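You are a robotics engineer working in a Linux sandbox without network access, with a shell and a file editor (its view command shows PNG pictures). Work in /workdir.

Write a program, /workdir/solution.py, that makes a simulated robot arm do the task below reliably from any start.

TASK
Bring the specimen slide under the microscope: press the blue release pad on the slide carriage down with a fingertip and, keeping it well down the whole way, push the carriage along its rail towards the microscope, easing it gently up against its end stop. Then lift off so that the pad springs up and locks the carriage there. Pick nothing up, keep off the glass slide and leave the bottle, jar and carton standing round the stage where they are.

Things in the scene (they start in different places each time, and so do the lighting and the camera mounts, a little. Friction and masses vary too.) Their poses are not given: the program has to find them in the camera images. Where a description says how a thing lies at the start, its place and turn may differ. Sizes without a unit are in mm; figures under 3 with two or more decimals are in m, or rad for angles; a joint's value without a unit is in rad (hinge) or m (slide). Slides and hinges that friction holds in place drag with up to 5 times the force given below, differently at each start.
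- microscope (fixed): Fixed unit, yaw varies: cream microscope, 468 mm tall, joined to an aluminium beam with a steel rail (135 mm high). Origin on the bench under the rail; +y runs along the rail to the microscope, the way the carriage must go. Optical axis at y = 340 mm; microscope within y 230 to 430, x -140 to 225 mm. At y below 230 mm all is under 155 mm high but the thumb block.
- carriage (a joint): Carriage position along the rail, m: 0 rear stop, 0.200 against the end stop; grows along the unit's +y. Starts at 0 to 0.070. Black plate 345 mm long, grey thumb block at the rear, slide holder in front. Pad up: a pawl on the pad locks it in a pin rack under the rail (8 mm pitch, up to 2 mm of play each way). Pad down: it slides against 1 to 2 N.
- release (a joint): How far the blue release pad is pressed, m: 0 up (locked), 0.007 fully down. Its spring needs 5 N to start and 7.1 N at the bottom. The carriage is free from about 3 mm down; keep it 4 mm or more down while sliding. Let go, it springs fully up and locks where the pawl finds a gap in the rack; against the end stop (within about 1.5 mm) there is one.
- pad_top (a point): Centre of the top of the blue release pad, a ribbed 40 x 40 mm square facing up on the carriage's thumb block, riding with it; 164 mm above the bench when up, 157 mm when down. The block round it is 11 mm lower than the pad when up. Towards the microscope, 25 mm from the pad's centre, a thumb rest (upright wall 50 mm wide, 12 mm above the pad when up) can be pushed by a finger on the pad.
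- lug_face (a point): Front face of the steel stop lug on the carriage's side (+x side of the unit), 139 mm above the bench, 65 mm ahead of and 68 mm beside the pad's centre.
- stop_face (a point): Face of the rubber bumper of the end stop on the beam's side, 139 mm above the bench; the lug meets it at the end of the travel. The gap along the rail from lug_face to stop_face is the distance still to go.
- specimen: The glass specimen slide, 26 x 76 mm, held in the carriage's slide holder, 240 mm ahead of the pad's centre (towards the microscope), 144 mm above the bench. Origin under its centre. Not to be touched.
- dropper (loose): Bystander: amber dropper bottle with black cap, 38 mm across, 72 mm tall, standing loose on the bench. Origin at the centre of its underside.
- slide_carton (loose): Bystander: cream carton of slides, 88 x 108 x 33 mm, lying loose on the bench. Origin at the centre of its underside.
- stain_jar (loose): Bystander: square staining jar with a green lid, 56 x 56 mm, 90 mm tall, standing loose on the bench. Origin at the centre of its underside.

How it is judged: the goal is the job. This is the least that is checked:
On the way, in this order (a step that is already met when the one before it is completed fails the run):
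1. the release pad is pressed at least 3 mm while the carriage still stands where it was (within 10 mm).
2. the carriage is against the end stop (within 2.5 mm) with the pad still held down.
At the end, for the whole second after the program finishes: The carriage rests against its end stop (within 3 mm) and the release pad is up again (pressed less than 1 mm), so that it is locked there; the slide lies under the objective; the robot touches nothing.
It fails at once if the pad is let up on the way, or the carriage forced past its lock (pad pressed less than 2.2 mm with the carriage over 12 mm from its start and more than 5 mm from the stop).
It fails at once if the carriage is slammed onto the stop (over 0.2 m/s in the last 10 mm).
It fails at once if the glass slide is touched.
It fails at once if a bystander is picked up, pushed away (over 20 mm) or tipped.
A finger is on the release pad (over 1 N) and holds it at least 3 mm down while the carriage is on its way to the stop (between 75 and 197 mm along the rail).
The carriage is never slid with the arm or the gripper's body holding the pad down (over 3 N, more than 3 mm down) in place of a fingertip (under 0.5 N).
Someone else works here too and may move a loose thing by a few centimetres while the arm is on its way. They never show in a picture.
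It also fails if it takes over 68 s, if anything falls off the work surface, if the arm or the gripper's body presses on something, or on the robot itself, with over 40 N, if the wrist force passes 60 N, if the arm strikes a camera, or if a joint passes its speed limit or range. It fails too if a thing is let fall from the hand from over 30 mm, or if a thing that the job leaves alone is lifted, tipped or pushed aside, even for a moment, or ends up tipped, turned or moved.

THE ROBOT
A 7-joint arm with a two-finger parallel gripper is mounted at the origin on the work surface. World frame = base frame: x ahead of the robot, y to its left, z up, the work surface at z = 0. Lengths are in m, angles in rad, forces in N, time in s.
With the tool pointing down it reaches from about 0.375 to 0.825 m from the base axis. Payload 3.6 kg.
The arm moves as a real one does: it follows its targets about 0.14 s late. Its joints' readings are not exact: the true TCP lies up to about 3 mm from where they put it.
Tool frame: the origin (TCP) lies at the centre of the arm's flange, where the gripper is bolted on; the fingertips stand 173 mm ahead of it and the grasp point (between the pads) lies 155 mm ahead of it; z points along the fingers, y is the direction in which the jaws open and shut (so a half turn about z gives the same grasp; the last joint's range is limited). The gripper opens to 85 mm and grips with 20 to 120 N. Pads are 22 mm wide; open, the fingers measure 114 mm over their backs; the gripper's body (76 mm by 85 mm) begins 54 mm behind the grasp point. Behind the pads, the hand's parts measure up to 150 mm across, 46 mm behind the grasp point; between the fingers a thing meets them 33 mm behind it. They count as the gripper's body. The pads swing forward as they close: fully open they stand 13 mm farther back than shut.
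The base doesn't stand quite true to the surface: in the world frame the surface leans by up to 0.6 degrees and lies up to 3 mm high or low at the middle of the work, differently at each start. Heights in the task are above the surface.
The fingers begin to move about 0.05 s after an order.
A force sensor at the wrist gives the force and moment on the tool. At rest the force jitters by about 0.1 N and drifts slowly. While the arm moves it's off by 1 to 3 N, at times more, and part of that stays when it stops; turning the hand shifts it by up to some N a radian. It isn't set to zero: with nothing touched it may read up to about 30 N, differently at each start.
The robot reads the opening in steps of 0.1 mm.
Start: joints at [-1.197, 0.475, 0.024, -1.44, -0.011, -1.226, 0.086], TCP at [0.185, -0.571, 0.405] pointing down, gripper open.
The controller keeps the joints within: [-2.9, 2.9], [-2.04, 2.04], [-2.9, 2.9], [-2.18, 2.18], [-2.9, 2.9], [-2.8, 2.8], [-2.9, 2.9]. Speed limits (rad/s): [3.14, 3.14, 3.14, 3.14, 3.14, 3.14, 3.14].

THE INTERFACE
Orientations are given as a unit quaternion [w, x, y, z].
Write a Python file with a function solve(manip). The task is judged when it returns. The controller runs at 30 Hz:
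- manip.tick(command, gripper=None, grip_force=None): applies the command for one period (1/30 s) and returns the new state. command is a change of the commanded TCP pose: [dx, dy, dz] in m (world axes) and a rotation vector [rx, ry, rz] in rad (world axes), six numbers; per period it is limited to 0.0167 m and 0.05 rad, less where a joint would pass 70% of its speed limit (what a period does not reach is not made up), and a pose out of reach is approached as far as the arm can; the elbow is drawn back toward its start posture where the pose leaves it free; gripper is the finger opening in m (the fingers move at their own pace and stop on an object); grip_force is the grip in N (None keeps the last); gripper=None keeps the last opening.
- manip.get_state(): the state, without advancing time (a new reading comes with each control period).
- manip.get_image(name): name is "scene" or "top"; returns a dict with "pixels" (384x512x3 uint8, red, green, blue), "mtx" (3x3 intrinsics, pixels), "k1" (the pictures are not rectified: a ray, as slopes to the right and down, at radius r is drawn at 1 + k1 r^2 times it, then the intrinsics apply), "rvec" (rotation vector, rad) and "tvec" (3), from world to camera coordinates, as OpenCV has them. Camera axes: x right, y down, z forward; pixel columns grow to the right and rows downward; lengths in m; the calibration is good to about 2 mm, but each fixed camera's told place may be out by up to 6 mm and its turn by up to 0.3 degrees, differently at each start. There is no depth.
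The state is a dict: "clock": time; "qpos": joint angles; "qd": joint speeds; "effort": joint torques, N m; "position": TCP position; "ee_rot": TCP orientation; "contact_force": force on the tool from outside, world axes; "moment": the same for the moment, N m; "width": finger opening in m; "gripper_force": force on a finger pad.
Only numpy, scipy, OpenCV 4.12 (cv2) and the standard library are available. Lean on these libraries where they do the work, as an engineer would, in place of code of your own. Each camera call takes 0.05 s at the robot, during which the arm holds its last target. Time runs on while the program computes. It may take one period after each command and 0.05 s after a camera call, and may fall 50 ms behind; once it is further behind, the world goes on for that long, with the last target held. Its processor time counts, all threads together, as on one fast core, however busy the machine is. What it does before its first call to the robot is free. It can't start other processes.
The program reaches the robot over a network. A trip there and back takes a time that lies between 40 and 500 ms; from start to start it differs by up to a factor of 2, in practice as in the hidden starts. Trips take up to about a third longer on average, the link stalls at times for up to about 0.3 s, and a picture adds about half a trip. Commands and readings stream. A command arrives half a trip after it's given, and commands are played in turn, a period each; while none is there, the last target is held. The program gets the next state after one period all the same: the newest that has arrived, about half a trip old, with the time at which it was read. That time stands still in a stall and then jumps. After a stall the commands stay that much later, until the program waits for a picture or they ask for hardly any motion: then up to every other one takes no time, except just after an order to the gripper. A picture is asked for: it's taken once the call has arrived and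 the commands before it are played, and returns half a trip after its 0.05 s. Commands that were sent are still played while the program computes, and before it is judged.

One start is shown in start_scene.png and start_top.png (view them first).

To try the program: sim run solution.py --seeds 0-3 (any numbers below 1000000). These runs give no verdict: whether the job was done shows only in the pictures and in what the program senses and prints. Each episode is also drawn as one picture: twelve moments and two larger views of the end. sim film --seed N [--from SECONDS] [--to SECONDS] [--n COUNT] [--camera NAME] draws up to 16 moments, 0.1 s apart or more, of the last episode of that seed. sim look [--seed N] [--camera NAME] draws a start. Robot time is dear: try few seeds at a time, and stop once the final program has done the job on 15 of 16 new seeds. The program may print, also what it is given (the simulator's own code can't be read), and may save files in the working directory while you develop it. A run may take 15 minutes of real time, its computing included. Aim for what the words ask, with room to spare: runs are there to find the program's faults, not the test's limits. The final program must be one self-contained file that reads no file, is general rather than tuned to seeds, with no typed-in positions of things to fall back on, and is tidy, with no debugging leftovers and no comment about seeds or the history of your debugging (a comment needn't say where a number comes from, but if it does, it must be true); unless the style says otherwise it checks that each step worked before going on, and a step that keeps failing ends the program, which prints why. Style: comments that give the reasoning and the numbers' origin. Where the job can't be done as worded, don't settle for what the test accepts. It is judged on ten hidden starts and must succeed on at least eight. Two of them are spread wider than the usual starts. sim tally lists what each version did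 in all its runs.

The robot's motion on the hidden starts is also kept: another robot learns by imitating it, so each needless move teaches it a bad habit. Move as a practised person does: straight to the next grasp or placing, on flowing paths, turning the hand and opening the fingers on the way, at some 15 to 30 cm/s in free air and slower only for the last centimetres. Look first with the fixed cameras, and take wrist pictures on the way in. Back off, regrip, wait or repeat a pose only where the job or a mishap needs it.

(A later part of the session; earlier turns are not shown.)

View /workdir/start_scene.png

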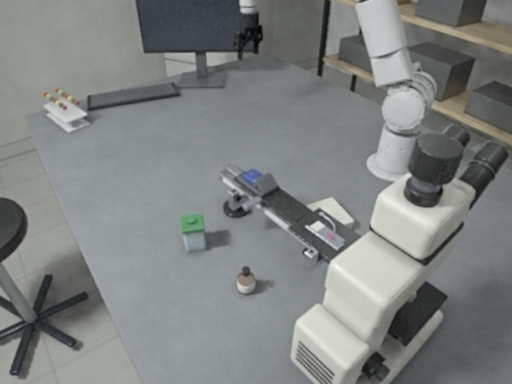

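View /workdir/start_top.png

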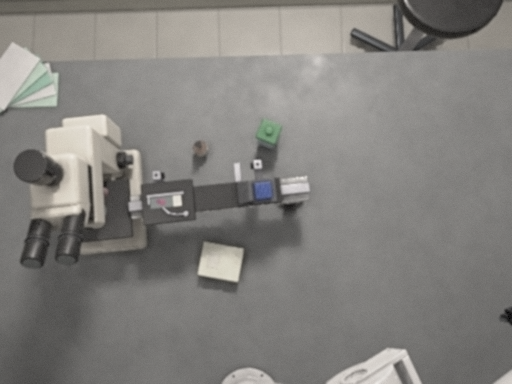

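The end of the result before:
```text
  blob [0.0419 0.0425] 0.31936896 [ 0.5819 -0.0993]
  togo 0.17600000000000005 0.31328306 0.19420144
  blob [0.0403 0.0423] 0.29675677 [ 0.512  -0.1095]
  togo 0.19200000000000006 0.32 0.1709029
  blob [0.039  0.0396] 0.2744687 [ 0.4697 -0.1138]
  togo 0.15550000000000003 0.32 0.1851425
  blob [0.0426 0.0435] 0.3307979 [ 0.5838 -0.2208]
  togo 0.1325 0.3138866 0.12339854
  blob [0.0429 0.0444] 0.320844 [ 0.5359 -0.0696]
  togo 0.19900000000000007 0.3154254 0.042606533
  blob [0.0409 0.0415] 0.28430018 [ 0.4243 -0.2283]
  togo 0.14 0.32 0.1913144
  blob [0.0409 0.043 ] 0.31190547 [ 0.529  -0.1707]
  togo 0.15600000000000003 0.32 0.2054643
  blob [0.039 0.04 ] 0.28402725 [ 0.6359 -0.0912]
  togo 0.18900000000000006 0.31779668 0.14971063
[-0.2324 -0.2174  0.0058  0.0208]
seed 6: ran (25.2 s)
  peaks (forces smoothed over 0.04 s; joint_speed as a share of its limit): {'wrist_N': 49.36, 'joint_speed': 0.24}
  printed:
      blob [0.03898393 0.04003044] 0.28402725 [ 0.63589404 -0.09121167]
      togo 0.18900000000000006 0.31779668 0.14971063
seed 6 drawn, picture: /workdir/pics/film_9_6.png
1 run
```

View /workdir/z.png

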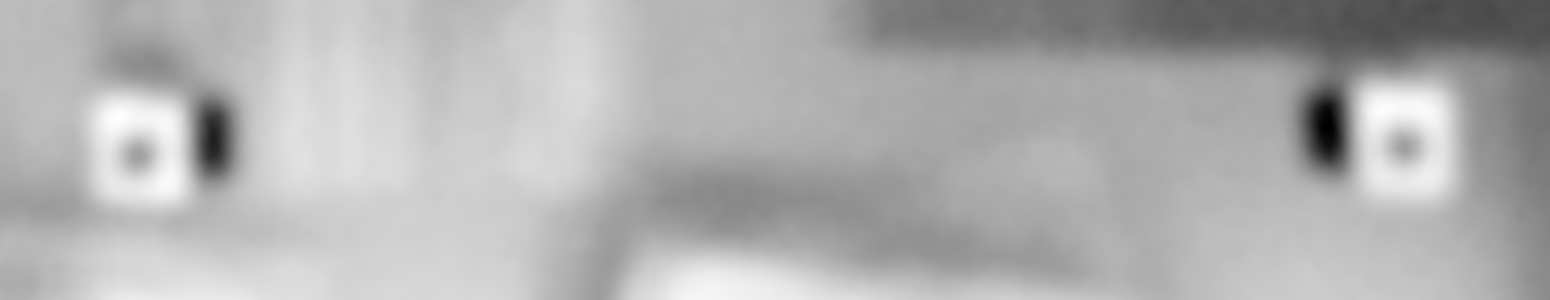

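```bash
cd /workdir; cat > l.py <<'E'
import pickle,sys,numpy as np,cv2
np.set_printoptions(precision=1,suppress=True,linewidth=200)
d=pickle.load(open(sys.argv[1],'rb')); L=d['log']; a=d['a']; B=np.array([[a[1],-a[0],0],[*a,0],[0,0,1]]); o=np.r_[d['p'],.337]
for i,r in enumerate(L):
    if (i%10==0 if r[0] in(0,7) else i%4==0): print(i,int(r[0]),'%.2f'%r[1],B@(r[2:5]-o)*1e3,B@(r[5:8]-o)*1e3,B@(r[8:11]-d['f0']),'%.1f'%(r[14]*1e3))
cv2.imwrite('z.png',cv2.resize(np.hstack([d['top']['pixels'],d['scene']['pixels']])[:,:,::-1],None,fx=1.6,fy=1.6))
E
python3 l.py data/e_*.pkl
```

View /workdir/pics/film_9_6.png

```text
0 0 0.29 [-607.  -255.8   67.3] [-607.4 -255.9   67.3] [ 0.3 -0.3  0.2] 85.5
10 0 0.62 [-567.2 -239.1   67.3] [-606.8 -255.8   67.9] [-0.1 -0.2 -0.2] 72.1
20 0 0.95 [-477.  -201.4   66.6] [-568.6 -240.2   68.2] [ 0.   0.8 -0.6] 22.8
30 0 1.29 [-361.3 -153.    64.4] [-481.  -203.7   68. ] [ 0. -2. -0.] 0.0
40 0 1.62 [-243.8 -103.9   59.9] [-366.4 -156.2   66. ] [-0.8  0.   0.4] 0.0
50 0 1.96 [-142.9  -61.7   52.7] [-249.1 -103.6   62.6] [-0.5 -0.1 -0.6] 0.0
60 0 2.29 [-69.3 -30.9  43.1] [-146.4  -59.4   55.9] [0.3 0.5 0.4] 0.0
70 0 2.62 [-25.2 -12.5  32.2] [-71.6 -27.7  46.5] [0.7 0.3 1. ] 0.0
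80 0 2.95 [-5.4 -4.3 22. ] [-27.5 -12.7  33.7] [-0.5  0.1 -0.5] 0.0
90 0 3.29 [-0.3 -2.1 14.5] [-5.9 -4.2 22.7] [-0.1 -0.1 -0. ] 0.0
100 1 3.62 [ 0. -2. 12.] [-0.2 -2.2 15.3] [-0.6 -0.1  0.5] 0.0
104 1 3.75 [ 0. -2. 12.] [ 0.3 -2.  13.6] [-0.2 -0.3  0.1] 0.0
108 1 3.89 [ 0. -2. 12.] [ 0.4 -1.9 12.6] [ 0.  -0.1  0.1] 0.0
112 1 4.03 [ 0. -2. 12.] [ 0.4 -1.8 12.4] [-0.1 -0.1  0.2] 0.0
116 1 4.15 [ 0. -2. 12.] [ 0.4 -1.8 12.4] [ 0.1 -0.1 -0.1] 0.0
120 2 4.29 [ 0.  -2.  11.8] [ 0.5 -1.8 12.3] [-0.  -0.1  0.1] 0.0
124 2 4.42 [ 0.  -2.  11.2] [ 0.5 -1.8 12.3] [-0.1  0.1  0.1] 0.0
128 2 4.56 [ 0.  -2.  10.5] [ 0.5 -1.8 12.3] [-0.2 -0.1  0.1] 0.0
132 2 4.69 [ 0.  -2.   9.8] [ 0.5 -1.8 11.9] [-0.1 -0.   0.3] 0.0
136 2 4.82 [ 0.  -2.   9.2] [ 0.5 -1.8 11.3] [-0.1 -0.   0.4] 0.0
140 2 4.96 [ 0.  -2.   8.5] [ 0.5 -1.8 10.6] [-0.1  0.1  0. ] 0.0
144 2 5.08 [ 0.  -2.   7.8] [ 0.5 -1.8 10. ] [-0.3 -0.2  0. ] 0.0
148 2 5.22 [ 0.  -2.   7.2] [ 0.5 -1.8  9.3] [-0.4 -0.1  0.1] 0.0
152 2 5.36 [ 0.  -2.   6.5] [ 0.6 -1.9  8.7] [-0.1 -0.  -0.1] 0.0
156 2 5.49 [ 0.  -2.   5.8] [ 0.6 -1.9  8.1] [-0.2 -0.1  0.5] 0.0
160 2 5.62 [ 0.  -2.   5.2] [ 0.7 -1.9  7.5] [-0.2 -0.2  0.4] 0.0
164 2 5.76 [ 0.  -2.   4.5] [ 0.7 -2.   6.9] [-0.4  0.3  0.5] 0.0
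168 2 5.89 [ 0.  -2.   3.8] [ 0.8 -2.   6.4] [-0.1 -0.4  0.1] 0.0
172 2 6.03 [ 0.  -2.   3.2] [ 0.9 -2.1  5.8] [-0.2 -0.2  0.3] 0.0
176 2 6.15 [ 0.  -2.   2.5] [ 1.  -2.1  5.3] [-0.1  0.3  0.4] 0.0
180 2 6.29 [ 0.  -2.   1.8] [ 0.8 -2.   4.4] [0.1 0.1 0.6] 0.0
184 2 6.42 [ 0.  -2.   1.2] [ 0.6 -1.9  3.5] [-0.1  0.3  0.2] 0.0
188 2 6.55 [ 0.  -2.   0.5] [ 0.6 -1.9  2.7] [-0.5 -0.2  0.3] 0.0
192 2 6.69 [ 0.  -2.  -0.2] [ 0.5 -1.8  2. ] [-0.3 -0.1  0.1] 0.0
196 2 6.83 [ 0.  -2.  -0.8] [ 0.5 -1.8  1.3] [-0.  -0.   0.2] 0.0
200 2 6.96 [ 0.  -2.  -1.5] [ 0.5 -1.8  0.9] [0.1 0.3 3.5] 0.0
204 2 7.09 [ 0.  -2.  -2.2] [ 0.5 -1.8  0.9] [-1.2  1.3  7.3] 0.0
208 2 7.22 [ 0.  -2.  -2.8] [ 0.5 -1.8  0.2] [-0.9  0.9  6. ] 0.0
212 2 7.35 [ 0.  -2.  -3.5] [ 0.5 -1.7 -0.6] [-0.8  1.   5.5] 0.0
216 2 7.49 [ 0.  -2.  -4.2] [ 0.5 -1.7 -1.3] [-0.6  0.7  5.5] 0.0
220 2 7.62 [ 0.  -2.  -4.8] [ 0.5 -1.7 -2. ] [-0.5  0.8  5.9] 0.0
224 2 7.76 [ 0.  -2.  -5.5] [ 0.5 -1.7 -2.6] [-0.6  0.6  5.9] 0.0
228 2 7.89 [ 0.  -2.  -6.2] [ 0.5 -1.7 -3.2] [-1.   1.4  6.5] 0.0
232 2 8.03 [ 0.  -2.  -6.8] [ 0.5 -1.7 -3.9] [-1.   1.1  6.6] 0.0
236 2 8.16 [ 0.  -2.  -7.5] [ 0.5 -1.7 -4.5] [-1.1  1.4  6.9] 0.0
240 2 8.29 [ 0.  -2.  -8.2] [ 0.5 -1.7 -5.1] [-1.2  1.   6.6] 0.0
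244 2 8.42 [ 0.  -2.  -8.8] [ 0.4 -1.7 -5.7] [-1.   1.2  6.9] 0.0
248 2 8.55 [ 0.  -2.  -9.5] [ 0.5 -1.7 -6.1] [-1.7  1.7  9.3] 0.0
252 3 8.69 [ 0.  -2.  -9.8] [ 0.5 -1.7 -6.2] [-2.7  2.9 14.1] 0.0
256 3 8.82 [ 0.  -2.  -9.8] [ 0.4 -1.7 -6.2] [-3.3  3.7 17. ] 0.0
260 3 8.96 [ 0.  -2.  -9.8] [ 0.4 -1.7 -6.3] [-4.   4.  19.5] 0.0
264 3 9.09 [ 0.  -2.  -9.8] [ 0.4 -1.7 -6.3] [-3.8  3.8 19.6] 0.0
268 3 9.22 [ 0.  -2.  -9.8] [ 0.4 -1.7 -6.3] [-3.8  4.1 20. ] 0.0
272 4 9.35 [ 0.  -0.7 -9.6] [ 0.3 -1.7 -6.3] [-3.5  3.8 20.1] 0.0
276 4 9.49 [ 0.   2.  -9.1] [ 0.3 -1.7 -6.3] [-3.4  3.8 20.4] 0.0
280 4 9.62 [ 0.   4.7 -8.6] [ 0.4 -1.6 -6.3] [-3.7  2.8 20.1] 0.0
284 4 9.75 [ 0.   7.3 -8. ] [ 0.6 -0.9 -6.4] [-3.   2.3 25.5] 0.0
288 4 9.89 [ 0.  10.  -7.5] [ 0.4 -0.2 -6.4] [-0.4 -0.5 25.2] 0.0
292 4 10.03 [ 0.  12.7 -7. ] [-0.3 -0.1 -6.3] [ 0.3 -0.  24.3] 0.0
296 4 10.16 [ 0.  15.3 -6.5] [-0.8  0.7 -6.3] [ 4.3 -4.8 18.1] -0.0
300 4 10.28 [ 0.  18.  -6.2] [-0.6  3.4 -6.2] [ 3.3 -4.5 17.3] -0.0
304 4 10.43 [ 0.  24.7 -6. ] [-0.5  6.6 -6.2] [ 3.  -4.4 15. ] 0.0
308 4 10.56 [ 0.  32.7 -5.9] [-0.5  9.3 -6.1] [ 3.5 -4.4 14. ] -0.0
312 4 10.69 [ 0.  40.7 -6. ] [-0.5 13.3 -6.1] [ 3.5 -5.4 12.9] -0.0
316 4 10.82 [ 0.  48.7 -6.1] [-0.5 20.7 -6.1] [ 3.5 -4.9 12.6] -0.0
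320 4 10.96 [ 0.  56.7 -6.1] [-0.4 28.6 -6. ] [ 2.7 -4.6 13.5] -0.0
324 4 11.09 [ 0.  64.7 -6.2] [-0.4 36.5 -6. ] [ 2.6 -4.2 13.9] 0.0
328 4 11.22 [ 0.  72.7 -6.2] [-0.5 44.2 -6. ] [ 3.2 -4.7 13.9] 0.0
332 4 11.36 [ 0.  80.7 -6.2] [-0.6 51.9 -5.9] [ 3.  -4.7 13.9] 0.0
336 4 11.48 [ 0.  88.7 -6.2] [-0.6 59.2 -5.9] [ 3.1 -4.6 14.5] 0.0
340 4 11.62 [ 0.  96.7 -6.2] [-0.6 67.5 -5.8] [ 3.5 -4.8 14. ] 0.0
344 4 11.76 [  0.  104.7  -6.2] [-0.7 75.2 -5.8] [ 4.1 -4.4 14.2] -0.0
348 4 11.89 [  0.  112.7  -6.1] [-0.7 83.  -5.8] [ 3.1 -4.7 14. ] -0.0
352 4 12.02 [  0.  120.7  -6.1] [-0.7 90.4 -5.7] [ 2.7 -4.5 14.4] 0.0
356 4 12.16 [  0.  128.7  -6.1] [-0.7 98.8 -5.7] [ 2.7 -4.5 14.4] 0.0
360 4 12.28 [  0.  136.7  -6.1] [ -0.7 106.2  -5.6] [ 2.1 -5.1 14.5] 0.0
364 4 12.42 [  0.  144.7  -6. ] [ -0.6 114.2  -5.6] [ 1.6 -4.4 15.2] 0.0
368 4 12.56 [  0.  152.7  -5.9] [ -0.6 122.6  -5.6] [ 1.3 -4.7 15.2] 0.0
372 4 12.69 [  0.  160.7  -5.8] [ -0.6 130.6  -5.5] [ 0.2 -4.4 15.1] 0.0
376 4 12.82 [  0.  168.7  -5.7] [ -0.6 138.5  -5.5] [ 0.4 -4.1 15.2] 0.0
380 4 12.96 [  0.  176.7  -5.6] [ -0.5 146.5  -5.4] [ 0.6 -5.  15. ] 0.0
384 4 13.09 [  0.  179.5  -5.5] [ -0.5 154.5  -5.4] [ 0.3 -5.  15.1] 0.0
388 4 13.22 [  0.  180.5  -5.5] [ -0.5 162.5  -5.4] [-0.2 -5.1 14.6] 0.0
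392 4 13.36 [  0.  181.6  -5.4] [ -0.4 168.9  -5.3] [-1.1 -4.1 15. ] 0.0
396 4 13.49 [  0.  182.7  -5.4] [ -0.4 170.8  -5.3] [-0.6 -4.3 14.5] 0.0
400 4 13.62 [  0.  183.7  -5.3] [ -0.4 171.8  -5.3] [-0.7 -4.4 14.5] 0.0
404 4 13.76 [  0.  184.8  -5.3] [ -0.4 172.9  -5.3] [-0.7 -4.6 14.4] 0.0
408 4 13.89 [  0.  185.9  -5.3] [ -0.4 174.   -5.3] [-0.4 -4.7 14.3] 0.0
412 4 14.02 [  0.  186.9  -5.3] [ -0.4 175.   -5.3] [-0.8 -4.7 13.8] 0.0
416 4 14.16 [ -0.  188.   -5.3] [ -0.4 176.2  -5.3] [-0.4 -4.3 14.2] 0.0
420 4 14.28 [ -0.  189.1  -5.3] [ -0.4 177.2  -5.3] [-0.9 -4.2 13.9] 0.0
424 4 14.42 [ -0.  190.1  -5.3] [ -0.4 178.2  -5.3] [-0.8 -4.1 13.9] 0.0
428 4 14.56 [ -0.  191.2  -5.3] [ -0.4 179.3  -5.3] [-0.9 -4.4 14.5] 0.0
432 4 14.69 [ -0.  192.3  -5.2] [ -0.4 180.4  -5.3] [-0.9 -4.5 14.4] 0.0
436 4 14.82 [ -0.  193.3  -5.2] [ -0.4 181.5  -5.2] [-1.2 -4.4 14.2] 0.0
440 4 14.96 [ -0.  194.4  -5.2] [ -0.4 182.5  -5.2] [-1.2 -4.3 14.2] 0.0
444 4 15.09 [ -0.  195.5  -5.1] [ -0.4 183.6  -5.2] [-0.8 -4.6 14.3] 0.0
448 4 15.22 [ -0.  196.5  -5.1] [ -0.4 184.7  -5.2] [-0.5 -4.3 14. ] 0.0
452 4 15.36 [ -0.  197.6  -5.1] [ -0.4 185.8  -5.2] [-0.7 -4.4 13.9] 0.0
456 4 15.49 [ -0.  198.7  -5.2] [ -0.3 186.8  -5.2] [-0.8 -4.5 13.6] 0.0
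460 4 15.62 [ -0.  199.7  -5.2] [ -0.3 187.9  -5.2] [-0.9 -4.4 14. ] 0.0
464 4 15.76 [ -0.  200.8  -5.2] [ -0.3 189.   -5.2] [-0.9 -4.3 13.6] 0.0
468 4 15.89 [ -0.  201.9  -5.2] [ -0.3 190.1  -5.2] [-0.8 -4.3 13.8] 0.0
472 4 16.02 [ -0.  202.9  -5.2] [ -0.4 190.5  -5.2] [-0.8 -6.9 13.3] 0.0
476 4 16.16 [ -0.  204.   -5.3] [ -0.5 190.7  -5.2] [-0.4 -8.8 12.3] 0.0
480 4 16.28 [ -0.  205.1  -5.5] [ -0.6 191.   -5.2] [  0.2 -11.2  11.8] 0.0
484 4 16.43 [ -0.  206.1  -5.7] [ -0.7 191.3  -5.2] [  0.8 -13.3  11.4] -0.0
488 4 16.56 [ -0.  207.2  -5.9] [ -0.7 191.9  -5.2] [  0.8 -13.4  12.1] -0.0
492 4 16.69 [ -0.  208.3  -6. ] [ -0.8 192.6  -5.2] [  0.7 -15.2  12.5] -0.0
496 4 16.82 [ -0.  209.3  -6.1] [ -0.8 193.2  -5.2] [  0.4 -15.7  13.1] -0.0
500 4 16.96 [ -0.  210.4  -6.1] [ -0.9 193.9  -5.2] [  0.1 -16.6  14.2] -0.0
504 4 17.05 [ -0.  211.5  -6.1] [ -0.9 194.5  -5.2] [  0.  -16.9  14.4] -0.0
508 4 17.22 [ -0.  212.5  -6.1] [ -0.9 195.6  -5.2] [ -0.1 -16.6  14.3] -0.0
512 4 17.36 [ -0.  213.6  -6.1] [ -0.9 196.2  -5.2] [ -0.2 -16.4  14.6] -0.0
516 4 17.49 [ -0.  214.7  -6. ] [ -0.9 196.6  -5.2] [  0.7 -17.   14.2] -0.0
520 4 17.62 [ -0.  215.7  -6. ] [ -0.8 197.7  -5.2] [ -0.  -15.8  14. ] -0.0
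524 4 17.75 [ -0.  216.8  -6. ] [ -0.8 198.7  -5.2] [  0.3 -16.4  14.1] -0.0
528 4 17.89 [ -0.  217.9  -6. ] [ -0.8 199.9  -5.2] [  0.1 -16.   14.1] -0.0
532 4 18.02 [ -0.  218.9  -6. ] [ -0.8 201.   -5.2] [ -0.  -16.   13.6] -0.0
536 4 18.16 [ -0. 220.  -6.] [ -0.7 202.1  -5.2] [  0.  -16.8  13.7] -0.0
540 4 18.29 [ -0.  221.1  -6. ] [ -0.7 203.1  -5.2] [  0.2 -16.2  13.8] -0.0
544 4 18.43 [ -0.  222.1  -6. ] [ -0.7 204.3  -5.2] [  0.2 -15.1  13.8] -0.0
548 4 18.55 [ -0.  223.2  -6. ] [ -0.7 205.2  -5.2] [  0.2 -17.4  13.5] -0.0
552 4 18.69 [ -0.  224.3  -6.1] [ -0.8 205.4  -5.2] [  0.6 -19.6  12.7] -0.0
556 5 18.82 [ -0.  224.5  -6.1] [ -0.9 205.6  -5.2] [  1.2 -21.8  11.8] -0.0
560 5 18.96 [ -0.  224.5  -6.1] [ -0.9 205.8  -5.2] [  1.6 -24.4  10.7] -0.0
564 5 19.09 [ -0.  224.5  -6.1] [ -1.  205.9  -5.2] [  2.5 -26.9  10. ] -0.0
568 5 19.23 [ -0.  224.5  -6.1] [ -1.1 206.1  -5.1] [  2.9 -28.    9.7] -0.0
572 5 19.36 [ -0.  224.5  -6.1] [ -1.1 206.1  -5.1] [  3.1 -28.    9.4] -0.0
576 6 19.48 [ -0.  224.5  -5.1] [ -1.1 206.1  -5.1] [  3.4 -27.8   8.9] -0.0
580 6 19.62 [ -0.  224.5  -3.8] [ -1.1 206.2  -5.1] [  3.9 -28.1   8. ] -0.0
584 6 19.75 [ -0.  224.5  -2.5] [ -1.1 206.2  -5.1] [  4.  -27.7   7.8] -0.0
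588 6 19.89 [ -0.  224.5  -1.1] [ -1.2 206.2  -5. ] [  5.6 -28.8   1.8] -0.0
592 6 20.02 [ -0.  224.5   0.2] [ -1.2 206.2  -5. ] [  8.9 -29.7  -4.5] -0.0
596 6 20.16 [ -0.  224.5   1.5] [ -1.3 206.2  -4.9] [ 13.2 -31.2 -10.9] -0.0
600 6 20.28 [ -0.  224.5   2.9] [ -1.2 206.2  -4.8] [ 15.9 -32.5 -18.4] -0.0
604 6 20.43 [ -0.  224.5   4.2] [ -1.3 206.2  -4.2] [ 16.6 -32.7 -22.9] -0.0
608 6 20.55 [ -0.  224.5   5.5] [ -1.3 206.2  -3.5] [ 16.7 -33.2 -24.3] -0.0
612 6 20.69 [ -0.  224.5   6.9] [ -1.5 206.2  -2.6] [ 16.5 -33.  -26.1] -0.0
616 6 20.82 [ -0.  224.5   8.2] [ -1.6 206.2  -1.5] [ 15.8 -33.  -27.8] -0.0
620 6 20.96 [ -0.  224.5   9.5] [ -1.8 206.2  -0.4] [ 15.5 -32.3 -27.2] -0.0
624 6 21.09 [ -0.  224.5  10.9] [ -2.  206.2   0.7] [ 14.8 -32.9 -28.3] -0.0
628 6 21.23 [ -0.  224.5  12.2] [ -2.1 206.2   1.9] [ 14.5 -32.4 -28.3] -0.0
632 6 21.35 [ -0.  224.5  13.5] [ -2.2 206.2   2.4] [ 15.7 -33.1 -33.8] -0.0
640 7 21.62 [ -0.  203.5  20.9] [ -2.7 206.2   4.7] [ 12.6 -32.6 -31.9] -0.0
650 7 21.96 [ -0.  173.5  30.9] [ -1.1 203.5  15. ] [ 0.1  1.1 -0.2] 0.0
660 7 22.29 [ -0.  143.5  40.9] [  0.7 177.2  30.3] [-0.5  0.4 -0.1] 0.0
670 7 22.62 [ -0.  113.5  50.9] [  0.  145.9  42. ] [-0.1  0.4 -0.3] 0.0
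680 7 22.95 [ -0.  104.5  53.9] [  0.3 116.4  50.4] [-0.1  0.4 -0.4] 0.0
```

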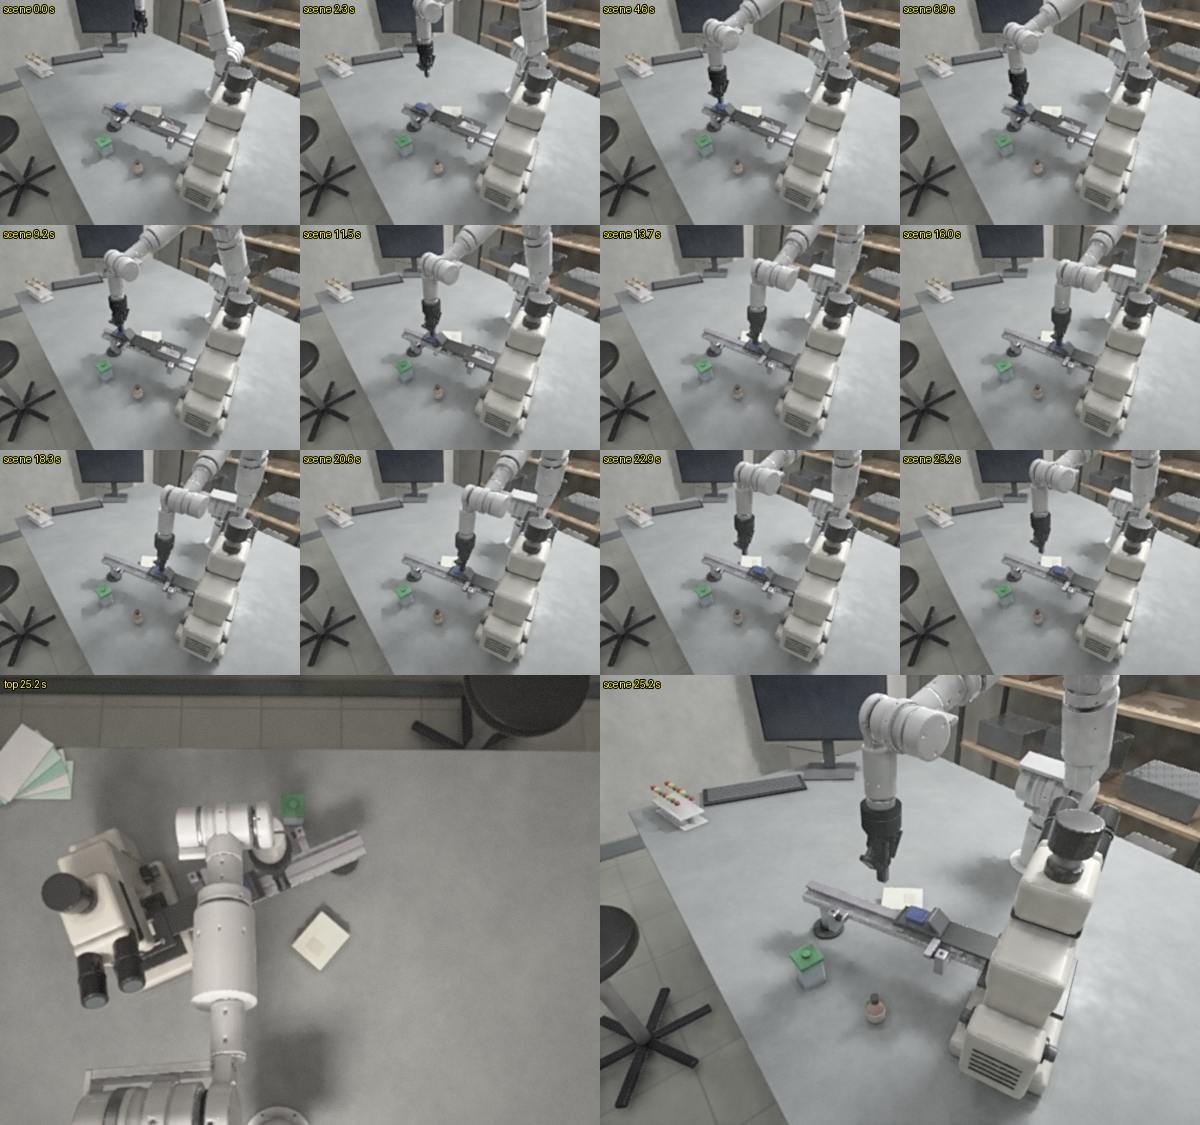

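```bash
cd /workdir; sim film --seed 6 --from 19.3 --to 19.5 --n 1 --camera scene; sim film --seed 6 --from 19.3 --to 19.5 --n 1 --camera top; cat > k.py <<'E'
import pickle,glob,numpy as np
from scipy.spatial.transform import Rotation as R
L=pickle.load(open(glob.glob('data/e_*')[0],'rb'))['log']
np.set_printoptions(precision=3,suppress=True)
print(L[::60,15:22])
E
python3 k.py
```

```text
picture: /workdir/pics/part_0_6.png
picture: /workdir/pics/part_1_6.png
[[-1.201  0.475  0.027 -1.44  -0.008 -1.225  0.084]
 [-0.395  0.398  0.148 -1.591 -0.064 -1.158  0.967]
 [-0.153  0.587  0.13  -1.4   -0.08  -1.164  1.14 ]
 [-0.124  0.601  0.083 -1.399 -0.053 -1.148  1.12 ]
 [-0.11   0.612  0.06  -1.406 -0.04  -1.129  1.11 ]
 [-0.093  0.606  0.046 -1.422 -0.04  -1.109  1.118]
 [ 0.076  0.524  0.019 -1.567 -0.024 -1.049  1.263]
 [ 0.207  0.485  0.001 -1.633 -0.013 -1.025  1.374]
 [ 0.241  0.48  -0.012 -1.642 -0.008 -1.02   1.396]
 [ 0.269  0.475 -0.021 -1.651 -0.009 -1.014  1.42 ]
 [ 0.281  0.474 -0.028 -1.655 -0.01  -1.011  1.435]
 [ 0.219  0.456 -0.019 -1.577  0.01  -1.112  1.348]]
```

View /workdir/pics/part_0_6.png

View /workdir/pics/part_1_6.png

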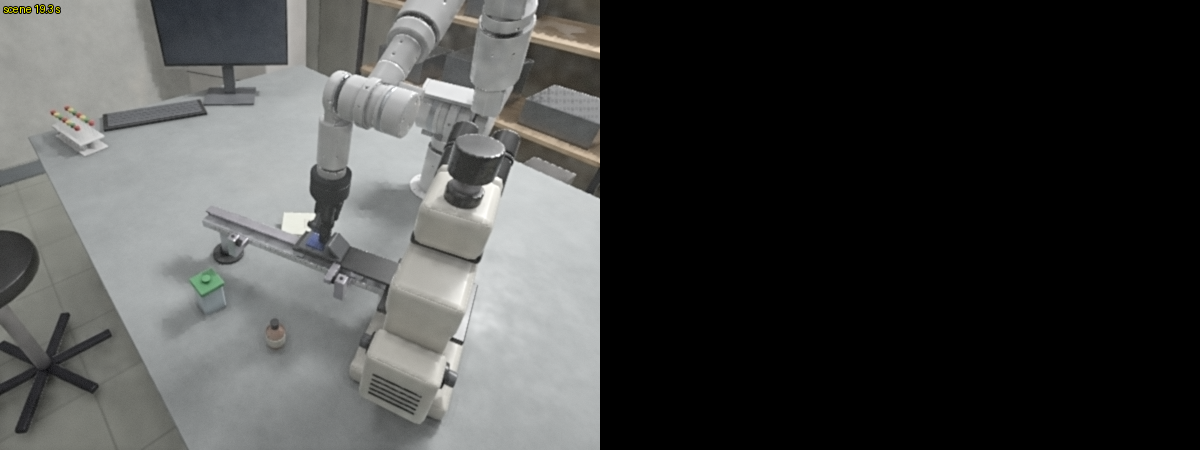

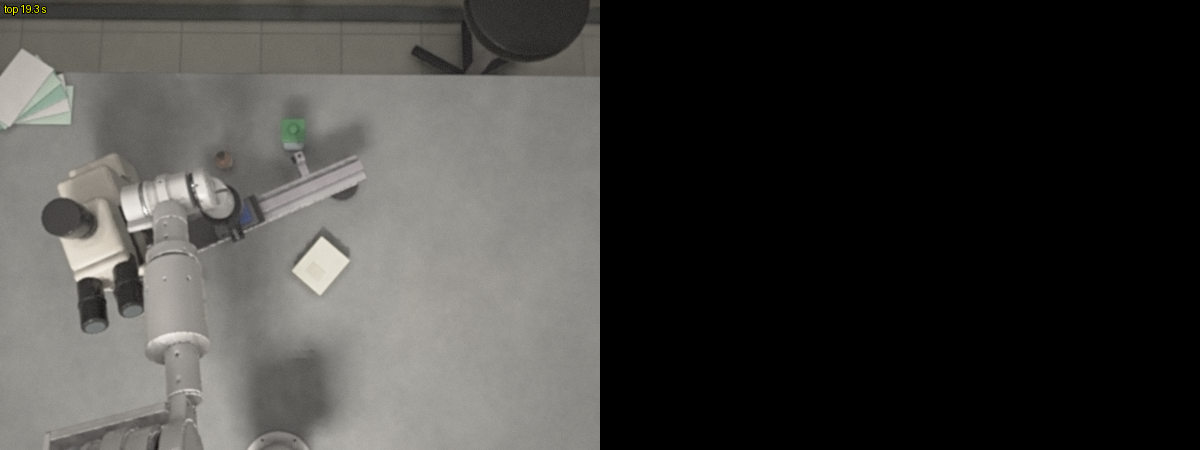

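```bash
cd /workdir; cat > solution.py <<'E'
"""Bring the specimen slide under the microscope.

One picture from the top camera gives the release pad, the direction of the rail and the
distance still to go. The rest is done by feel, since camera and arm together may be about
a centimetre out while the pad's whole stroke is 7 mm: the shut fingertips press the pad to
the bottom, carry the carriage along under a steady downward force, creep up to the end
stop until the push rises, and lift off while feeling the pad follow them up.

Units are m, N, s and rad. "Task" marks a figure from the task's description, "measured"
one taken from the camera's pictures or from force logs of the arm.
"""
from collections import deque

import cv2
import numpy as np
from scipy import ndimage
from scipy.spatial.transform import Rotation

# --- The carriage and its stops ---
PAD_TOP = 0.164        # task: height of the pad when up
PAD_SIDE = 0.040       # task
STROKE = 0.007         # task
LUG_AHEAD = 0.065      # task: the lug's face from the pad's centre, along the rail
LUG_BESIDE = 0.068     # task: and across it, in line with the stops
SLIDE_TOP = 0.145      # task: 144 mm to the underside, plus the glass
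STAIN_AHEAD = 0.250    # measured: the slide's pink stain, on the rail's centre line
TO_GO_RANGE = (0.110, 0.210)  # task: 130 to 200 mm, widened for unusual starts
# Measured: dark spots on the two stop posts as (distance ahead of the end stop's face,
# height): the end stop's bumper and screw, then the rear stop's bumper and screw.
STOP_SPOTS = ((0.005, 0.139), (0.0205, 0.147), (-0.2175, 0.139), (-0.2325, 0.147))

# --- The hand ---
PERIOD = 1 / 30        # task
FINGER_LENGTH = 0.173  # task: flange to shut fingertips
GRIP_FORCE = 60.0      # mid-range: braces the two fingertips against each other
# The 22 mm wide fingertips have 14 mm to the thumb rest when centred on the pad. Aiming
# 4 mm short leaves 18 mm for camera and arm error, and more than that to the rear.
AIM_SHORT = 0.004
HOVER = 0.020          # feeling starts here: 12 mm of thumb rest plus 8 mm of height error

# --- Speeds ---
AIR_SPEED, AIR_ACCEL = 0.30, 0.5
FEEL_SPEED = 0.020     # about one stroke of the pad per lag (measured: near 0.35 s)
SLIDE_SPEED, SLIDE_ACCEL = 0.12, 0.2  # even unbraked, well under the task's 0.2 m/s limit
CREEP_SPEED = 0.012    # one lag's overshoot is 4 mm, some 10 N (measured: 2.4 N/mm)

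# --- Forces ---
TOUCH = 3.0            # between the sensor's error at low speed and the spring's 5 N preload
BOTTOMED = 9.5         # more than the spring gives (task: 7.1 N), so the pad is at the bottom
HOLD = 14.0            # twice the spring: covers 3 N of sensor error, and grips for pushing
STOP_RISE = 5.0        # over the running drag; the sensor's error in motion is up to 3 N
OVERLOAD = 35.0        # give up well short of the task's 60 N at the wrist
# Force feedback, m/s per N. With the measured 7 N/mm downward and up to 0.5 s of lag,
# gain x stiffness x lag is about 0.5, a third of what would oscillate.
FORCE_GAIN = 0.00015

TRIES = 3
ACROSS, ALONG, UP = range(3)  # the axes of the rail frame


class Failure(Exception):
    """A step did not work; the message says why."""


# ------------------------------------------------------------------------------ seeing

class View:
    """A calibrated picture that can be read on horizontal planes of known height."""

    def __init__(self, image):
        self.rgb = np.asarray(image["pixels"], np.float32)
        self.mtx = np.asarray(image["mtx"], float)
        self.distortion = np.array([image["k1"], 0.0, 0.0, 0.0])
        self.rvec = np.asarray(image["rvec"], float)
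        self.tvec = np.asarray(image["tvec"], float)

    def to_plane(self, pixels, height):
        """World xy where the rays through the pixels meet the given height."""
        rot = Rotation.from_rotvec(self.rvec).as_matrix()
        slopes = cv2.undistortPoints(pixels[:, None].astype(float), self.mtx, self.distortion)
        rays = np.c_[slopes[:, 0], np.ones(len(pixels))] @ rot
        eye = -rot.T @ self.tvec
        return (eye + rays * (height - eye[2]) / rays[:, 2:])[:, :2]

    def sample(self, layer, xy, height):
        """Values of a picture-sized layer at world points xy of the given height."""
        points = np.c_[xy, np.full(len(xy), height)]
        uv = cv2.projectPoints(points, self.rvec, self.tvec, self.mtx, self.distortion)[0]
        return ndimage.map_coordinates(layer, uv[:, 0, ::-1].T, order=1, mode="nearest")


def find_pad(view):
    """World xy of the pad: the blue patch that is nearest to a 40 mm square."""
    red, green, blue = np.moveaxis(view.rgb, 2, 0)
    # Colour is taken relative to brightness so that shadows matter little; the 20 grey
    # levels keep noise in black areas from counting. Measured: the pad gives about 0.3.
    blueness = cv2.GaussianBlur((blue - np.maximum(red, green)) / (blue + 20), (0, 0), 0.7)
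    labels, count = ndimage.label(blueness > max(0.1, 0.55 * blueness.max()))
    misfit, centre = 0.010, None  # blur and glare change the sides by a few mm only
    for label in np.flatnonzero(np.bincount(labels.ravel())[1:] > 60) + 1:  # pad: ~280 px
        xy = view.to_plane(np.argwhere(labels == label)[:, ::-1], PAD_TOP)
        sides = np.sqrt(12 * np.linalg.eigvalsh(np.cov(xy.T)))  # variance = side^2 / 12
        error = np.abs(sides - PAD_SIDE).max()
        if error < misfit:
            misfit, centre = error, xy.mean(axis=0)
    if centre is None:
        raise Failure(f"none of the {count} blue patches in the top view is the release pad")
    return centre


def find_rail_direction(view, pad):
    """Unit vector from the pad to the slide's stain, 250 mm away: a pixel is half a degree."""
    red, green, blue = np.moveaxis(view.rgb, 2, 0)
    pinkness = cv2.GaussianBlur((0.7 * red + 0.3 * blue - green) / (red + 20), (0, 0), 1.5)
    angles = np.radians(np.arange(0, 360, 0.1))
    directions = np.c_[np.cos(angles), np.sin(angles)]
    scores = view.sample(pinkness, pad + STAIN_AHEAD * directions, SLIDE_TOP)
    if scores.max() < 0.05:  # measured: the stain gives 0.10 even in shadow, the bench 0.02
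        raise Failure("the specimen slide is not to be seen ahead of the pad")
    return directions[scores.argmax()]


def find_distance_to_go(view, pad, along):
    """Gap from the lug to the end stop, by fitting the stop posts' four dark spots.

    The steel itself mirrors the lights and can look like the bench; the spots stay dark.
    """
    spots = ndimage.gaussian_laplace(np.log(view.rgb.mean(axis=2) + 10), 1.2)
    # Saturate near a clear spot's response (measured: 0.08), so that one very dark edge
    # cannot outvote the others. A perfect fit then scores 1.
    spots = np.tanh(spots / 0.08)
    gaps = np.arange(*TO_GO_RANGE, 0.0005)
    lug = pad + LUG_AHEAD * along + LUG_BESIDE * np.array([along[1], -along[0]])
    scores = np.mean([view.sample(spots, lug + np.outer(gaps + ahead, along), height)
                      for ahead, height in STOP_SPOTS], axis=0)
    if scores.max() < 0.5:
        raise Failure("the stop posts are not to be seen beside the carriage")
    return gaps[scores.argmax()]


def survey(manip):
    """Pad, rail direction and distance to go, while the arm is still out of the picture."""
    for tries_left in reversed(range(TRIES)):
        view = View(manip.get_image("top"))
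        try:
            pad = find_pad(view)
            along = find_rail_direction(view, pad)
            return pad, along, find_distance_to_go(view, pad, along)
        except Failure:
            if not tries_left:
                raise


# ------------------------------------------------------------------------------ moving

class Hand:
    """The shut fingertips in the rail frame, whose origin is the pad's top as first seen.

    `target` is where they have been sent. `position` and `force` are the newest readings,
    which lag behind it. Under load the two also differ by the play and give of the arm
    (measured: 8 mm along the rail), so distances are always judged by `position`.
    """

    def __init__(self, manip, pad, along):
        self.manip = manip
        self.axes = np.array([[along[1], -along[0], 0], [*along, 0], [0, 0, 1]])
        self.origin = np.r_[pad, PAD_TOP + FINGER_LENGTH]
        self.recent = deque(maxlen=8)  # raw forces over the last quarter second
        self.bias = np.zeros(3)
        self._read(manip.get_state())
        self.target = self.position.copy()

    def _read(self, state):
        self.state = state
        self.position = self.axes @ (state["position"] - self.origin)
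        self.recent.append(self.axes @ state["contact_force"])
        self.force = self.recent[-1] - self.bias

    def zero_force(self):
        """Take the recent readings as "touching nothing"."""
        self.bias = np.median(self.recent, axis=0)
        self.force = self.recent[-1] - self.bias

    def step(self, shift, turn=(0, 0, 0)):
        """Move the target by `shift` (rail frame) and `turn` (world) in one period."""
        self.target = self.target + shift
        command = np.r_[self.axes.T @ shift, turn]
        self._read(self.manip.tick(command, gripper=0.0, grip_force=GRIP_FORCE))

    def turn_to_rail(self):
        """The smaller turn that points the hand down with its jaws across the rail.

        That way the push runs along the finger hinges, where they cannot fold, and the
        hand's narrow side faces the microscope.
        """
        now = Rotation.from_quat(np.roll(self.state["ee_rot"], -1))
        across, along, up = self.axes
        goals = (np.c_[side * along, side * across, -up] for side in (1, -1))
        turns = [(Rotation.from_matrix(goal) * now.inv()).as_rotvec() for goal in goals]
        return min(turns, key=np.linalg.norm)

    def sweep(self, corner, goal, start_speed=0.0, end_speed=0.0, turn=np.zeros(3)):
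        """Move through free air to `goal` on a curve that rounds off `corner`."""
        u = np.linspace(0, 1, 400)[:, None]
        curve = (1 - u) ** 2 * self.target + 2 * u * (1 - u) * corner + u ** 2 * goal
        arc = np.r_[0, np.cumsum(np.linalg.norm(np.diff(curve, axis=0), axis=1))]
        speed, done, turned = start_speed, 0.0, 0.0
        while done < arc[-1]:
            speed = min(AIR_SPEED, speed + AIR_ACCEL * PERIOD,
                        braking_speed(arc[-1] - done, end_speed, AIR_ACCEL / 2))
            done += speed * PERIOD
            point = np.array([np.interp(done, arc, axis) for axis in curve.T])
            # Turning shifts the force reading, so it ends at 90% of the way, in time for
            # the sensor to be zeroed.
            share = min(1.0, done / (0.9 * arc[-1]))
            self.step(point - self.target, turn * (share - turned))
            turned = share


def braking_speed(distance, end_speed, deceleration):
    """The speed from which `end_speed` is reached over `distance`."""
    return np.sqrt(end_speed ** 2 + 2 * deceleration * max(distance, 0.0))


def periods(seconds):
    return range(round(seconds / PERIOD))


def holding_velocity(hand):
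    """Correction that keeps HOLD on the pad and yields to side load from the rail."""
    error = np.array([hand.force[ACROSS], 0.0, hand.force[UP] - HOLD])
    return FORCE_GAIN * error


# ----------------------------------------------------------------------------- the job

def press(hand):
    """Come down from just above the pad until it bottoms; return the height of first touch."""
    free = hand.position[UP]  # the last height read with nothing touched
    for _ in periods(8):
        height = hand.position[UP]
        if height > HOVER - 0.004 and hand.target[UP] > 0:
            hand.zero_force()  # the lagging readings still come from above the thumb rest
        if hand.force[UP] < TOUCH:
            free = height
        elif hand.force[UP] > BOTTOMED and free - height > STROKE - 0.002:
            return free
        elif hand.force[UP] > HOLD + 5:
            return None
        if height < -0.020:  # the stroke and all the height errors together are 15 mm
            break
        # The bottom is at least a stroke below any free height and no higher than the
        # present one. Leading those by 2 to 3 mm (up to 20 N) is safe however late the
        # readings are.
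        floor = min(free - STROKE - 0.002, height - 0.003)
        drop = np.clip(hand.target[UP] - floor, 0.0, FEEL_SPEED * PERIOD)
        hand.step(np.array([0.0, 0.0, -drop]))
    raise Failure("felt no release pad where the camera saw it")


def slide_to_stop(hand, stop):
    """Push with the pad held down until the end stop is felt, near or past `stop`.

    Friction on the pad normally carries the carriage. If the fingertips slip, they reach
    the thumb rest within 30 mm and push on that, so the stop just comes that much later.
    """
    speed = 0.0
    drags = deque(maxlen=15)  # the push over the last half second short of the stop
    for _ in periods(15):
        reached, push = hand.position[ALONG], -hand.force[ALONG]
        if reached < stop - 0.006 or not drags:  # the camera's distance is good to 3 mm
            drags.append(push)
        elif push > np.median(drags) + STOP_RISE:
            return
        if np.linalg.norm(hand.force) > OVERLOAD:
            raise Failure(f"the carriage jammed {1000 * (stop - reached):.0f} mm from the stop")
        if reached > stop + 0.035:
            break
        # The target is down to a creep 3 mm short of the stop; the carriage trails it.
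        speed = min(SLIDE_SPEED, speed + SLIDE_ACCEL * PERIOD,
                    braking_speed(stop - 0.003 - hand.target[ALONG], CREEP_SPEED, SLIDE_ACCEL))
        hand.step((holding_velocity(hand) + [0.0, speed, 0.0]) * PERIOD)
    raise Failure("felt no end stop where the camera saw it")


def lift_off(hand):
    """Let the pad up and return how far its spring followed the fingertips."""
    # First let the arm's give along the rail unwind, or the fingertips would spring
    # forward as they leave the pad, or bind on the thumb rest. With the target left 3 mm
    # ahead they still lean towards the stop and cannot draw the carriage back.
    unwind = max(0.0, hand.target[ALONG] - hand.position[ALONG] - 0.003)
    for _ in periods(0.2):
        hand.step(np.array([0.0, -unwind / len(periods(0.2)), 0.0]))
    bottom = hand.position[UP]
    heights, forces = [], []
    for _ in periods(4):
        hand.step(np.array([0.0, 0.0, FEEL_SPEED * PERIOD]))
        heights.append(hand.position[UP] - bottom)
        forces.append(hand.force[UP])
        if heights[-1] > STROKE + 0.002:
            break
    # The last reading is in free air and so serves as a fresh zero.
    touching = np.array(forces) - forces[-1] > TOUCH
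    return np.max(heights, where=touching, initial=0.0)


def withdraw(hand):
    """Rise clear of the thumb rest and draw back from the microscope."""
    hand.sweep(hand.target + [0.0, 0.0, 0.035], hand.target + [0.0, -0.030, 0.050],
               start_speed=FEEL_SPEED)


def land_on_pad(hand):
    """Press the pad down from the hover point, moving back if the thumb rest is in the way."""
    for _ in range(TRIES):
        touch = press(hand)
        if touch is not None:
            return touch
        if hand.position[UP] < 0.004:  # the thumb rest would be met near 12 mm
            raise Failure("the fingertips met something rigid instead of the pad")
        above = np.r_[hand.target[:UP], HOVER + 0.005]
        hand.sweep(above, above - [0.0, 0.010, 0.0])
    raise Failure("the fingertips keep landing on the thumb rest")


def solve(manip):
    hand = None
    try:
        pad, along, to_go = survey(manip)
        hand = Hand(manip, pad, along)
        # The start is higher than anything short of the microscope, and the curve only
        # descends from it to the hover point, so it passes over all the bystanders.
        hover = np.array([0.0, -AIM_SHORT, HOVER])
        hand.sweep(np.r_[hover[:UP], hand.target[UP]], hover,
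                   end_speed=FEEL_SPEED, turn=hand.turn_to_rail())
        land_on_pad(hand)
        start = hand.position[ALONG]
        slide_to_stop(hand, start + to_go)
        pushed = hand.position[ALONG] - start
        rise = lift_off(hand)
        print(f"Pushed {1000 * pushed:.1f} mm to the end stop ({1000 * to_go:.1f} mm seen); "
              f"the pad came up {1000 * rise:.1f} mm.")
    except Failure as reason:
        print(f"Stopped: {reason}.")
    if hand is not None:
        withdraw(hand)
E
cat > mk.sh <<'E'
# dev build: solution + logging wrapper
sed 's/^def solve(manip)/def _solve(manip)/' solution.py > dev.py
cat >> dev.py <<'F'

import pickle
class W:
    def __init__(s,m): s.m=m; s.log=[]; s.cmd=np.array(m.get_state()['position']); s.img=None
    def get_state(s): return s.m.get_state()
    def get_image(s,n): s.img=s.m.get_image(n); return s.img
    def tick(s,c,**k):
        import sys
        f=sys._getframe(2).f_code.co_name
        st=s.m.tick(c,**k); s.cmd=s.cmd+c[:3]
        s.log.append((f,st['clock'],s.cmd,np.array(st['position']),np.array(st['contact_force']))); return st
def solve(m):
    w=W(m); _solve(w); img=w.img
    pad,al,tg=survey(type('X',(),{'get_image':lambda s,n:img})())
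    # inspection only: move the arm out of the way and measure the remaining gap
    for i in range(50): m.tick(np.array([0,-.009,.001,0,0,0])*np.sin(np.pi*(i+.5)/50)**.5)
    for i in range(8): m.tick(np.zeros(6))
    e=m.get_image('top')
    pickle.dump(dict(log=w.log,p=pad,a=al,togo=tg,top=img,end=e),open('data/d_%d.pkl'%int(abs(img['tvec'][0])*1e7),'wb'))
    try:
        p2=find_pad(View(e)); print('id',int(abs(img['tvec'][0])*1e7),'pad',pad.round(3),'yaw %.1f'%np.degrees(np.arctan2(-al[0],al[1])),'pad moved %.1f side %.1f'%((p2-pad)@al*1e3,(p2-pad)@[al[1],-al[0]]*1e3))
    except Failure as x: print(x)
F
E
cat > l.py <<'E'
import pickle,sys,numpy as np
np.set_printoptions(precision=1,suppress=True,linewidth=200)
d=pickle.load(open(sys.argv[1],'rb')); n=int(sys.argv[2]); L=d['log']; a=d['a']; B=np.array([[a[1],-a[0],0],[*a,0],[0,0,1]]); o=np.r_[d['p'],.337]
f0=[r for r in L if r[0]=='press'][8][4]
for i,r in enumerate(L):
    if i%(15 if r[0]=='sweep' else n)==0: print(i,r[0][:5],'%.2f'%r[1],B@(r[2]-o)*1e3,B@(r[3]-o)*1e3,B@(r[4]-f0))
E
sh mk.sh; sim run dev.py --seeds 0-2
```

```text
seed 0: ran (10.77 s)
  peaks (forces smoothed over 0.04 s; joint_speed as a share of its limit): {'wrist_N': 36.18, 'joint_speed': 0.36}
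  printed:
    Stopped: the carriage jammed 50 mm from the stop.
    id 406154 pad [ 0.424 -0.229] yaw -20.2 pad moved 125.6 side -0.4
seed 1: ran (17.51 s)
  peaks (forces smoothed over 0.04 s; joint_speed as a share of its limit): {'wrist_N': 23.58, 'joint_speed': 0.25}
  printed:
    Pushed 180.8 mm to the end stop (175.5 mm seen); the pad came up 7.2 mm.
    id 183664 pad [ 0.582 -0.099] yaw -0.2 pad moved 177.9 side -1.1
seed 2: ran (17.01 s)
  peaks (forces smoothed over 0.04 s; joint_speed as a share of its limit): {'wrist_N': 21.93, 'joint_speed': 0.25}
  printed:
    Pushed 160.0 mm to the end stop (156.5 mm seen); the pad came up 7.1 mm.
    id 531905 pad [ 0.529 -0.171] yaw 2.1 pad moved 158.5 side -1.1
seed 0 drawn, picture: /workdir/pics/film_12_0.png
seed 1 drawn, picture: /workdir/pics/film_12_1.png
seed 2 drawn, picture: /workdir/pics/film_12_2.png
3 run
```

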